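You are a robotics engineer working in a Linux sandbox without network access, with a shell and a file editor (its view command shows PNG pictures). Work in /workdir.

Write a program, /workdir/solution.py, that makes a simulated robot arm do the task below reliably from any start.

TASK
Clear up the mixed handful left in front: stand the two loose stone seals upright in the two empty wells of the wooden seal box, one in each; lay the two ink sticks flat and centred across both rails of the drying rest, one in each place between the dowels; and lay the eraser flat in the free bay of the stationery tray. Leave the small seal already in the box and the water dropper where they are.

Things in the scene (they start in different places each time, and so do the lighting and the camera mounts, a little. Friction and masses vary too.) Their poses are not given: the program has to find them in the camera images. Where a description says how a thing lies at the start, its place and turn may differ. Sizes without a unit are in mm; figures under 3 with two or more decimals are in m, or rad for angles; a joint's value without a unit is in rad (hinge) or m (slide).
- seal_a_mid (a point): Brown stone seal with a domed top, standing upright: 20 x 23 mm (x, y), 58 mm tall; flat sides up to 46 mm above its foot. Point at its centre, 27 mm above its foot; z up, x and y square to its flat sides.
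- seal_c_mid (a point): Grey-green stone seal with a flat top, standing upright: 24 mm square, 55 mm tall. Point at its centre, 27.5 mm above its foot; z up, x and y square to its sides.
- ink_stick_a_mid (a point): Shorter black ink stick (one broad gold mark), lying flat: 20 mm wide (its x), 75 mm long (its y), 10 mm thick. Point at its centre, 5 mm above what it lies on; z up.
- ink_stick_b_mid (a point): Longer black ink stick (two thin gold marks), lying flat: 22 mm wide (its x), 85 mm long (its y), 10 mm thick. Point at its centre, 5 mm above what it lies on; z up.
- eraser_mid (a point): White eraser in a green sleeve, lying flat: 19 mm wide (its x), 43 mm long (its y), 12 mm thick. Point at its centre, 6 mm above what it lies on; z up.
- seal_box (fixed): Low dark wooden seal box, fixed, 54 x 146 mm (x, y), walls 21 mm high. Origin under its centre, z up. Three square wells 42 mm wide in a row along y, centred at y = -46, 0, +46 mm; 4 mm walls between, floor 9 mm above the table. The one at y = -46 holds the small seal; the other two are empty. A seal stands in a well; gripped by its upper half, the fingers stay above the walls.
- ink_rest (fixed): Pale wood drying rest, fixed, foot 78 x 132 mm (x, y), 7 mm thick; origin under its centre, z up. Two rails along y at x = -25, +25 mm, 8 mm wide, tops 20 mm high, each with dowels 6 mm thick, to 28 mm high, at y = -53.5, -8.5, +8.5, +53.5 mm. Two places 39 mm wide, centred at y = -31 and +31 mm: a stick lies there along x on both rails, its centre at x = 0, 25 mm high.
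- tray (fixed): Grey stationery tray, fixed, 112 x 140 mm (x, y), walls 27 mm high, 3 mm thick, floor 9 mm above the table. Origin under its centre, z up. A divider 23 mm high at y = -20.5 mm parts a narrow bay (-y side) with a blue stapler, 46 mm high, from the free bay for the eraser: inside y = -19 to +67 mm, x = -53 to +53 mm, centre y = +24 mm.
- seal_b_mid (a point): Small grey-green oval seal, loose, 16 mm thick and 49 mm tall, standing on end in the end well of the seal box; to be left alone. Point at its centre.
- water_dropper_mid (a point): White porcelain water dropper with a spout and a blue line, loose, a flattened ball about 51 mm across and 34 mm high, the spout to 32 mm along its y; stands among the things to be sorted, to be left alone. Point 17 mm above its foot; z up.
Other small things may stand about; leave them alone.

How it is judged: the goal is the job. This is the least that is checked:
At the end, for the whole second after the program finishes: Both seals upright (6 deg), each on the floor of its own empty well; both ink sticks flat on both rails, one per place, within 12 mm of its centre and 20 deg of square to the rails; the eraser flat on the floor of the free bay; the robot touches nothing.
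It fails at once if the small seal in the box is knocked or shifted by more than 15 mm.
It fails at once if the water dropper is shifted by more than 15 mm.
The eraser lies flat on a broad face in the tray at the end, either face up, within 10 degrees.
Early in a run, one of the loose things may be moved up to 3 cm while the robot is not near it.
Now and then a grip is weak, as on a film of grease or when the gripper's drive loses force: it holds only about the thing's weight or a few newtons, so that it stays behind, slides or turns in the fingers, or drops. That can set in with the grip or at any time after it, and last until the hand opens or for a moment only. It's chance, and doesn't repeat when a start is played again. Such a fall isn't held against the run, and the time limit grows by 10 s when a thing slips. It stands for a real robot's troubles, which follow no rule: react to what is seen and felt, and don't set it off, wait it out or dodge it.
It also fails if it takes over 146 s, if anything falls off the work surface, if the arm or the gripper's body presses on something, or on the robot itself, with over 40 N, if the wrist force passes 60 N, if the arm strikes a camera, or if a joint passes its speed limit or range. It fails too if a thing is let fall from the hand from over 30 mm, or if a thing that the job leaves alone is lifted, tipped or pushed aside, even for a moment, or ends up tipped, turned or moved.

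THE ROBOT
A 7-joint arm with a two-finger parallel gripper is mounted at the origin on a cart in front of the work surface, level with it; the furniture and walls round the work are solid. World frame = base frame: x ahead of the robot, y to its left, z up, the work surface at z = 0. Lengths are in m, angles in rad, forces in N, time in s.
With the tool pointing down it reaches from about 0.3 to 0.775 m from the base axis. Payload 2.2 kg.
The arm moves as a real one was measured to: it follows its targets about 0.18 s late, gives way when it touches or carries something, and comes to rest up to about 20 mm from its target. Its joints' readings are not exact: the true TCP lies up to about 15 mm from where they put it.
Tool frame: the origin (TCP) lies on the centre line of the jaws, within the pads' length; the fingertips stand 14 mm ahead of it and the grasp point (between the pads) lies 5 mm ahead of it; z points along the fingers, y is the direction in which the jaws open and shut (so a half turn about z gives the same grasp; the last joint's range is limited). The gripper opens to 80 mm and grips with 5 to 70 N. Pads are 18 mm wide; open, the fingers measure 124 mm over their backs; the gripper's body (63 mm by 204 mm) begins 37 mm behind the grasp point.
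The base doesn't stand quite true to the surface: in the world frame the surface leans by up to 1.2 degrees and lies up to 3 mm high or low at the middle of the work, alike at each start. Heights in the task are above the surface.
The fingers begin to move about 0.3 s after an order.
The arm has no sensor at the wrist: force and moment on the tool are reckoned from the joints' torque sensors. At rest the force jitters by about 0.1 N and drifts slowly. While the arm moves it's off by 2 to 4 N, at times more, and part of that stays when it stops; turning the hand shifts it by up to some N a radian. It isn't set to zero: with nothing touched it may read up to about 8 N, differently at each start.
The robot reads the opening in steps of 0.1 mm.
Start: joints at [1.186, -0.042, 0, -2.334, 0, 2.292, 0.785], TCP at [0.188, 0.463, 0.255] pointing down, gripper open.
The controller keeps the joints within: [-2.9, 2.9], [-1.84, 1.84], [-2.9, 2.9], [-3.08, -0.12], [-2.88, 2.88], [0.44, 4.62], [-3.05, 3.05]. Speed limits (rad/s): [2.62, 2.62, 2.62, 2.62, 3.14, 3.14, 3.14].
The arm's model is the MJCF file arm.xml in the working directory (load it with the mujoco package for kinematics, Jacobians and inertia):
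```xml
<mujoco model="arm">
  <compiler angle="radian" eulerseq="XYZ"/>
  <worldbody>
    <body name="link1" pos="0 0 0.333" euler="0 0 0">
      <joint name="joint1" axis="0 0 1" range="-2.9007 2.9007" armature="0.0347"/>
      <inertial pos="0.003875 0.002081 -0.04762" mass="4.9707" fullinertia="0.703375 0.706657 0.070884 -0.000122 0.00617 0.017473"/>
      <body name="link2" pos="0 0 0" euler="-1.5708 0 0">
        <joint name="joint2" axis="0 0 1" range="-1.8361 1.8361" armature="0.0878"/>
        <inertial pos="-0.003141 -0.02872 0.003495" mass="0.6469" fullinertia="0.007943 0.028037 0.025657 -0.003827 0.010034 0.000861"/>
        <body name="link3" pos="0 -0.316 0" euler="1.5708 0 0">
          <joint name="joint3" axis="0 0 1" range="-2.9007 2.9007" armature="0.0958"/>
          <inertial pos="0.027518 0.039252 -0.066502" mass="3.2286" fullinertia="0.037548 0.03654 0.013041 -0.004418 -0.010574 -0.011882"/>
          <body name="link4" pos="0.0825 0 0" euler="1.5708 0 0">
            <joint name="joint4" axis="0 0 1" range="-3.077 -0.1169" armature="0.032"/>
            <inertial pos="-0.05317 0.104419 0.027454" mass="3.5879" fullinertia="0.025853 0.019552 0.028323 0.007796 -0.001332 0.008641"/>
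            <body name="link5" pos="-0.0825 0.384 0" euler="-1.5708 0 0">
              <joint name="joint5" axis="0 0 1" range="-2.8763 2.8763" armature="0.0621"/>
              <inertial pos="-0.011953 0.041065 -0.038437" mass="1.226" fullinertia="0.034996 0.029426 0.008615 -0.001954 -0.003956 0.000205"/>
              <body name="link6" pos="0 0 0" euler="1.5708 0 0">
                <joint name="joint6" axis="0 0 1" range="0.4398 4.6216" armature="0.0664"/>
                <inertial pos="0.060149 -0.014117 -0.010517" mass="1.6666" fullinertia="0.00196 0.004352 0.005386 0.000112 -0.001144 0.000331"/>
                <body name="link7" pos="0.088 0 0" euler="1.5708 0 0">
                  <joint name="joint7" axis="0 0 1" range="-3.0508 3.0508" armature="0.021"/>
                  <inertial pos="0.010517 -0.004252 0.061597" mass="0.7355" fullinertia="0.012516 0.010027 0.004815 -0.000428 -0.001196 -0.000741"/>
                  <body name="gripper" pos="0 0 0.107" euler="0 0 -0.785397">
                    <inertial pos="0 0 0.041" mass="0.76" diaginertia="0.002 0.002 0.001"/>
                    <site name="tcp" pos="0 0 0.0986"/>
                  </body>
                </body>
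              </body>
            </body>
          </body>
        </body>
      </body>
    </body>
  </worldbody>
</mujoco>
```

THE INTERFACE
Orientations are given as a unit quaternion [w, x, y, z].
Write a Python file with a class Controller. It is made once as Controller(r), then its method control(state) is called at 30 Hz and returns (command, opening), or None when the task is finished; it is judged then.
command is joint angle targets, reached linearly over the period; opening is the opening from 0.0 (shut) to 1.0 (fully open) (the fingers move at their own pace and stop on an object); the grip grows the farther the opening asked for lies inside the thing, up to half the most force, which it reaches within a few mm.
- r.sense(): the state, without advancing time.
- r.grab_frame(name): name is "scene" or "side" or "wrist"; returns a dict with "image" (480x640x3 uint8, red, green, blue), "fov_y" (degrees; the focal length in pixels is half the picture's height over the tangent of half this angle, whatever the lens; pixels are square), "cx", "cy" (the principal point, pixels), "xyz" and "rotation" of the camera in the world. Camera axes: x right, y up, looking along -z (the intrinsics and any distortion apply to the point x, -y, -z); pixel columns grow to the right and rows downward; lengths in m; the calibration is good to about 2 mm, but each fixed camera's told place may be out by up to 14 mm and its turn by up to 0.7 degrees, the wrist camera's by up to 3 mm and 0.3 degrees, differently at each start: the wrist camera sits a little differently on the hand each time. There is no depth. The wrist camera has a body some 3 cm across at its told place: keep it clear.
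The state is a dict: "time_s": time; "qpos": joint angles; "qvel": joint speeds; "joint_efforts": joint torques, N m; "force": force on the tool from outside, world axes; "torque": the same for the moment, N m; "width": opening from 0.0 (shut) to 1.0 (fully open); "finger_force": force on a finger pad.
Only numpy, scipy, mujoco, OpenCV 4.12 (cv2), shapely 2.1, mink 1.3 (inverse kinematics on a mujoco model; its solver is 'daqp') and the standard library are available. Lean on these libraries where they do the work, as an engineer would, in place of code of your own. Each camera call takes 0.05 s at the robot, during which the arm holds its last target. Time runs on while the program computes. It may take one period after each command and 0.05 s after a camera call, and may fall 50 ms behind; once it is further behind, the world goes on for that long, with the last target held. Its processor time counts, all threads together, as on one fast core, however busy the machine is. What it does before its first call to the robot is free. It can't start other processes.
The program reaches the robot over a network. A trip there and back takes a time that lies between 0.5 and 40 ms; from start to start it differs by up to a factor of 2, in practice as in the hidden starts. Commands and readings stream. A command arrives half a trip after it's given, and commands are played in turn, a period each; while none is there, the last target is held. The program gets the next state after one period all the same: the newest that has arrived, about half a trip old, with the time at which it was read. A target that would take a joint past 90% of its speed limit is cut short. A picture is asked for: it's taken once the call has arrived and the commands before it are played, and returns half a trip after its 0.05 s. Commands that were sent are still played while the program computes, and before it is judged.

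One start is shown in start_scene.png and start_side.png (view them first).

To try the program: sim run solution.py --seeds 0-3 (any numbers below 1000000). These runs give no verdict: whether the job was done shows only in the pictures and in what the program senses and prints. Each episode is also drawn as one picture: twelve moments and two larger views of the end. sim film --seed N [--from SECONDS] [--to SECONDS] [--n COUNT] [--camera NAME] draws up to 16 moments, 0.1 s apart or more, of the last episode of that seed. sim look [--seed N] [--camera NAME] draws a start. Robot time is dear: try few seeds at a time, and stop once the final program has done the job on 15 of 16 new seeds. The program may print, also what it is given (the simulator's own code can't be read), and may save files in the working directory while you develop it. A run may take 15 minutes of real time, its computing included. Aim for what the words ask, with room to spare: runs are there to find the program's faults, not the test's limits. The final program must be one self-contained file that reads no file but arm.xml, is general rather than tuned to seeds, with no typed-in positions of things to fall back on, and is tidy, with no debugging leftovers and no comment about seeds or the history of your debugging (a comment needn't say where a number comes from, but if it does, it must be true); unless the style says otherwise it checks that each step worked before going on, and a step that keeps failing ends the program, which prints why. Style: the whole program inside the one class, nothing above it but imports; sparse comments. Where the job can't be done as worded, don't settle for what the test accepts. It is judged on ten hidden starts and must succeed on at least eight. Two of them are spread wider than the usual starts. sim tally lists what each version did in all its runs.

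View /workdir/start_scene.png

View /workdir/start_side.png

```bash
cd /workdir; ls -la; sim --help; sim run --help; sim look --help; sim film --help; nproc; python -V
```

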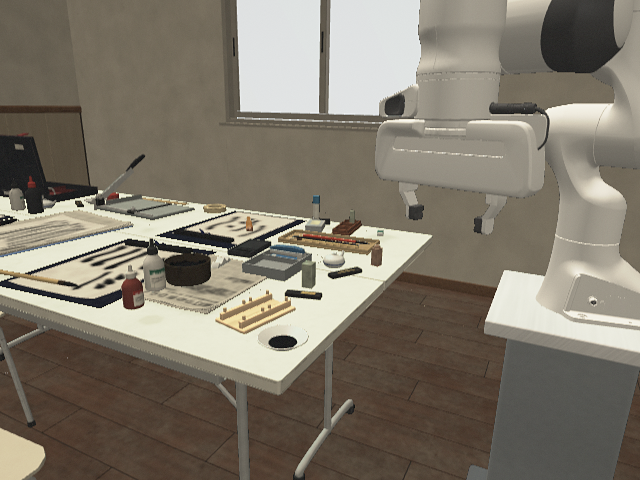

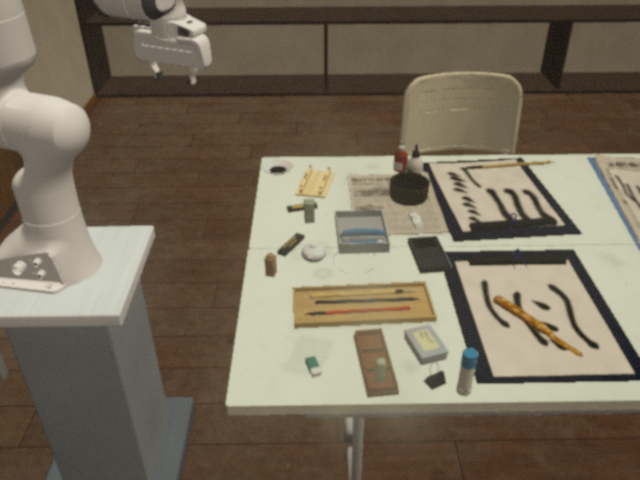

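```text
total 892
drwxr-xr-x  3 agent agent   4096 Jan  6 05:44 .
drwxr-xr-x 23 root  root    4096 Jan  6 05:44 ..
-rw-r--r--  1 agent agent   2541 Jan  1  1970 arm.xml
drwxr-xr-x  2 agent agent   4096 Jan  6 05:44 pics
-rw-r--r--  1 agent agent 436464 Jan  1  1970 start_scene.png
-rw-r--r--  1 agent agent 457639 Jan  1  1970 start_side.png
usage: sim [-h] {run,look,film,tally} ...

positional arguments:
  {run,look,film,tally}

options:
  -h, --help            show this help message and exit
usage: sim run [-h] [--seeds SEEDS] [--film] program

positional arguments:
  program

options:
  -h, --help     show this help message and exit
  --seeds SEEDS
  --film
usage: sim look [-h] [--seed SEED] [--camera CAMERA]

options:
  -h, --help       show this help message and exit
  --seed SEED
  --camera CAMERA
usage: sim film [-h] [--seed SEED] [--from START] [--to STOP] [--n N]
                [--camera CAMERA]

options:
  -h, --help       show this help message and exit
  --seed SEED
  --from START
  --to STOP
  --n N
  --camera CAMERA
4
Python 3.13.15
```

```bash
cd /workdir; for s in 1 2 3 4 5 6; do sim look --seed $s --camera side; done; sim look --seed 1 --camera wrist; sim look --seed 1; ls pics; sim tally
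```

```text
picture: /workdir/pics/look_1.png
picture: /workdir/pics/look_2.png
picture: /workdir/pics/look_3.png
picture: /workdir/pics/look_4.png
picture: /workdir/pics/look_5.png
picture: /workdir/pics/look_6.png
picture: /workdir/pics/look_7.png
picture: /workdir/pics/look_8.png
look_1.png
look_2.png
look_3.png
look_4.png
look_5.png
look_6.png
look_7.png
look_8.png
no runs yet
```

```bash
cd /workdir; python -c "
import cv2,numpy as np
I=[cv2.imread(f'pics/look_{i}.png') for i in range(1,9)]
print([i.shape for i in I])
I=[cv2.resize(i[130:430,190:530],None,fx=2,fy=2,interpolation=cv2.INTER_CUBIC) for i in I[:6]]
cv2.imwrite('m.png',np.vstack([np.hstack(I[:3]),np.hstack(I[3:6])]))"
```

View /workdir/m.png

View /workdir/pics/look_7.png

```text
[(480, 640, 3), (480, 640, 3), (480, 640, 3), (480, 640, 3), (480, 640, 3), (480, 640, 3), (480, 640, 3), (480, 640, 3)]
```

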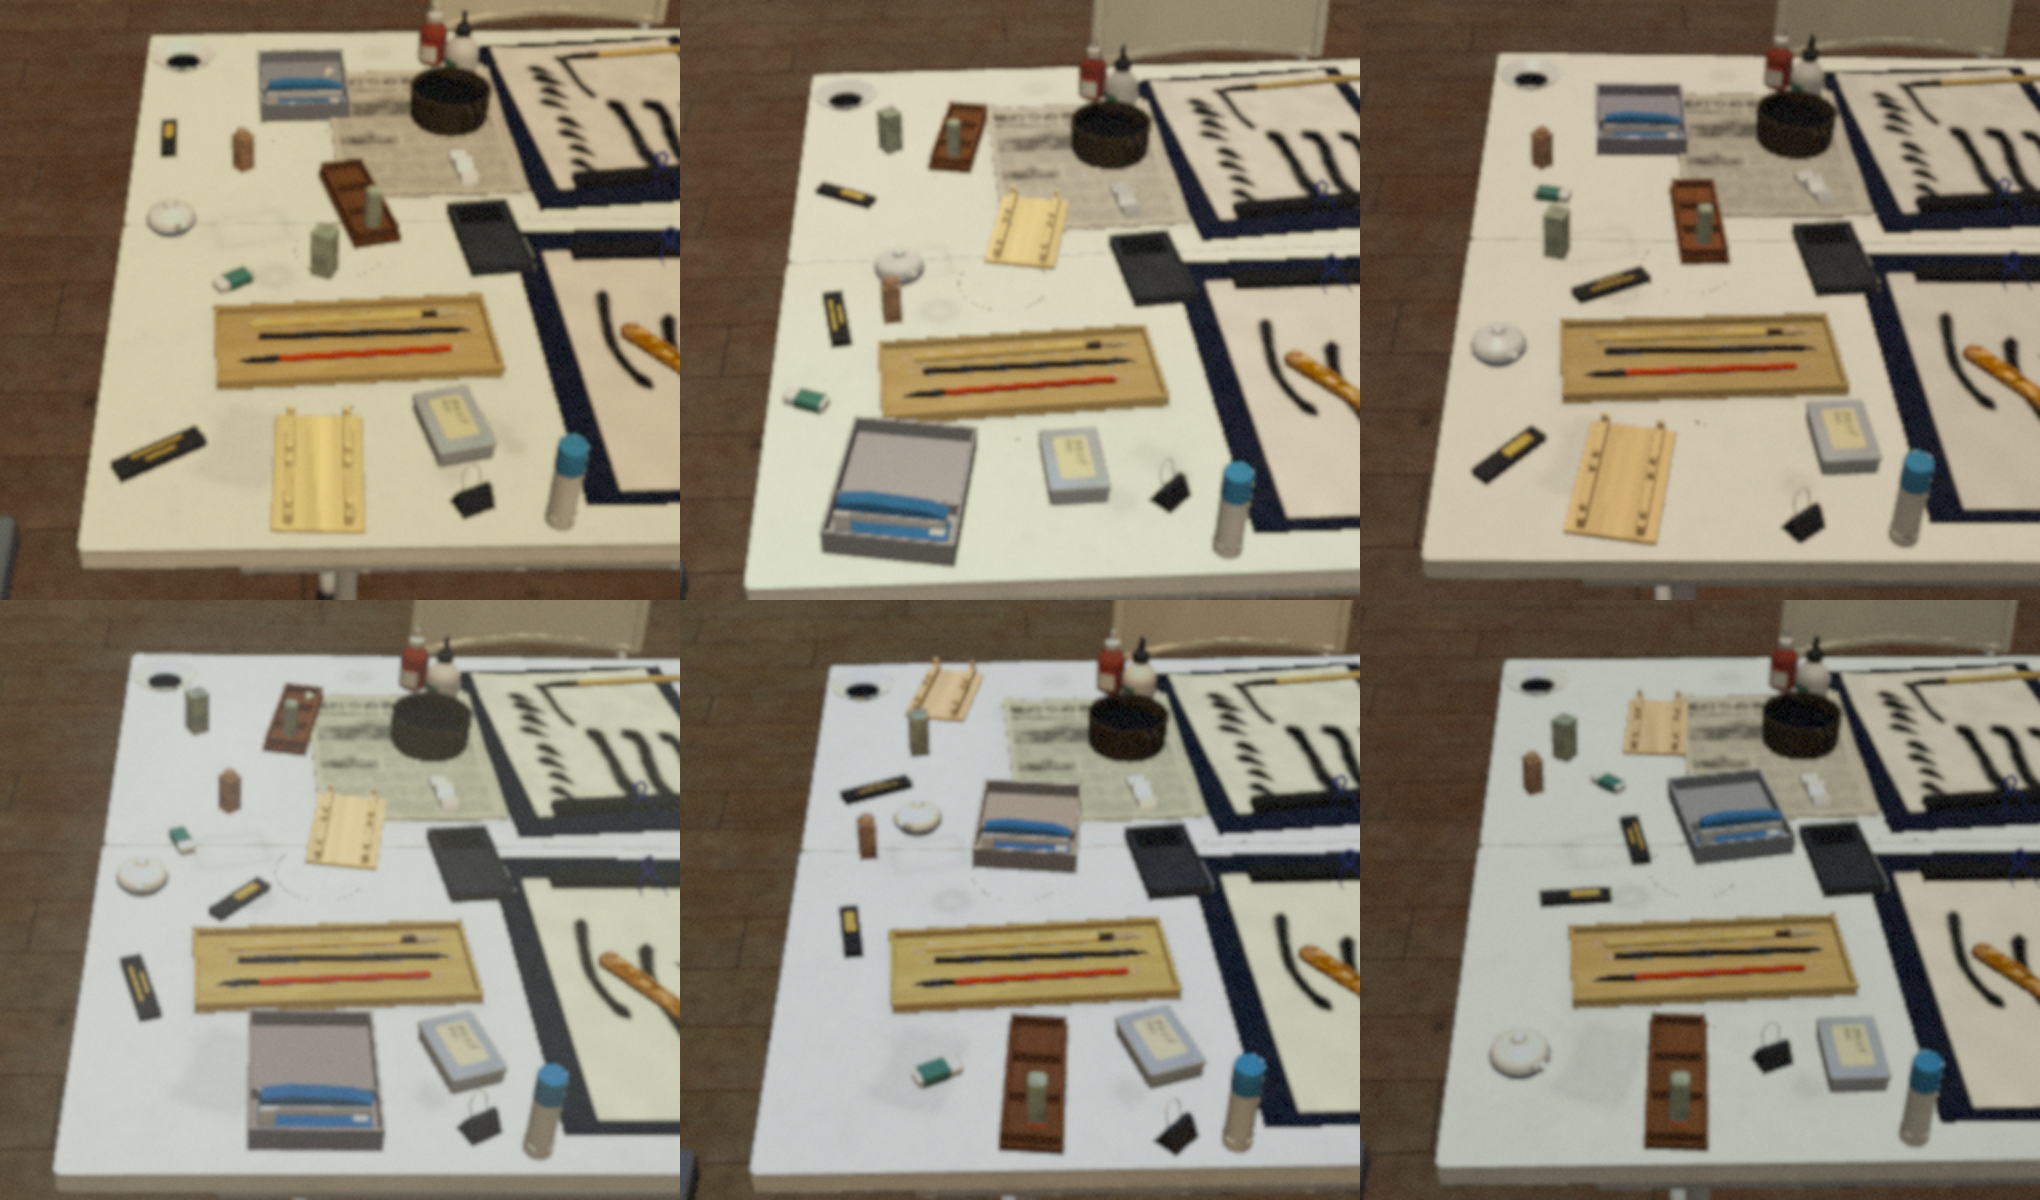

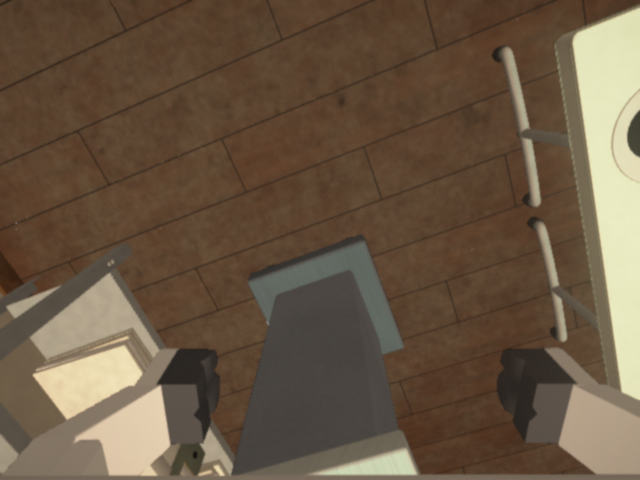

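```bash
cd /workdir; mkdir -p d; cat > survey.py <<'E'
import numpy as np, mujoco, pickle, time, os
from scipy.spatial.transform import Rotation as Ro
class Controller:
    def __init__(s,r):
        s.r=r; s.m=mujoco.MjModel.from_xml_path('arm.xml'); s.d=mujoco.MjData(s.m)
        s.log=[]; s.fr=[]; s.g=s.run()
    def fk(s,q):
        s.d.qpos[:]=q; mujoco.mj_kinematics(s.m,s.d); mujoco.mj_comPos(s.m,s.d)
        return s.d.site_xpos[0].copy(), s.d.site_xmat[0].reshape(3,3).copy()
    def ik(s,p,R,q):
        q=q.copy()
        for i in range(30):
            pp,RR=s.fk(q); e=np.r_[p-pp,Ro.from_matrix(R@RR.T).as_rotvec()]
            if np.abs(e).max()<1e-6: break
            J=np.zeros((6,7)); mujoco.mj_jacSite(s.m,s.d,J[:3],J[3:],0)
            J[:,2]=0
            q+=np.linalg.lstsq(J,e,rcond=None)[0]
        return q
    def R(s,y): return Ro.from_euler('z',y).as_matrix()@np.diag([1,-1,-1.])
    def move(s,p,y,T):
        p0,y0=s.p,s.y; n=int(T*30)
        for i in range(1,n+1):
            u=i/n; u=u**3*(10-15*u+6*u*u)
            s.p=p0+(np.array(p)-p0)*u; s.y=y0+(y-y0)*u
            s.q=s.ik(s.p,s.R(s.y),s.q); yield
    def wait(s,T):
        for i in range(int(T*30)): yield
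    def grab(s,n):
        f=s.r.grab_frame(n); f['name']=n; f['st']=s.r.sense(); f['cmd']=s.q.copy(); s.fr.append(f)
    def run(s):
        s.q=np.array(s.st['qpos']); s.p,R=s.fk(s.q); s.y=np.arctan2(R[1,0],R[0,0]); s.o=1.
        for n in('scene','side','wrist'): s.grab(n); yield
        for p,y,T in [((.42,.28,.28),0,2),((.42,0,.28),0,1.5),((.42,-.28,.28),0,1.5),((.42,-.28,.14),0,1.2),((.42,-.28,.14),1.2,1.5),((.42,-.28,.14),-1.2,2.2),((.42,0,.14),0,2),((.42,.25,.14),0,1.5),((.55,.25,.16),0,1.2),((.55,0,.16),0,1.5)]:
            yield from s.move(p,y,T); yield from s.wait(1.0); s.grab('wrist'); yield
        s.o=0; yield from s.wait(1.5); s.grab('wrist'); s.grab('side'); s.grab('scene')
        k=len(os.listdir('d'))
        pickle.dump((s.log,s.fr),open(f'd/s{k}.pkl','wb'))
    def control(s,st):
        s.st=st
        try: next(s.g)
        except StopIteration: return None
        s.log.append((st,s.q.copy(),s.o))
        return s.q,s.o
E
time sim run survey.py --seeds 1-2; ls d pics
```

```text
seed 1: ran (30.46 s)
  peaks (forces smoothed over 0.04 s; joint_speed as a share of its limit): {'wrist_N': 1.33, 'joint_speed': 0.64}
seed 2: ran (30.64 s)
  peaks (forces smoothed over 0.04 s; joint_speed as a share of its limit): {'wrist_N': 1.33, 'joint_speed': 0.64}
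seed 1 drawn, picture: /workdir/pics/film_2_1.png
seed 2 drawn, picture: /workdir/pics/film_2_2.png
2 run
d:
s0.pkl
s1.pkl

pics:
film_2_1.png
film_2_2.png
look_1.png
look_2.png
look_3.png
look_4.png
look_5.png
look_6.png
look_7.png
look_8.png

real	0m31.603s
user	0m0.032s
sys	0m0.004s
```

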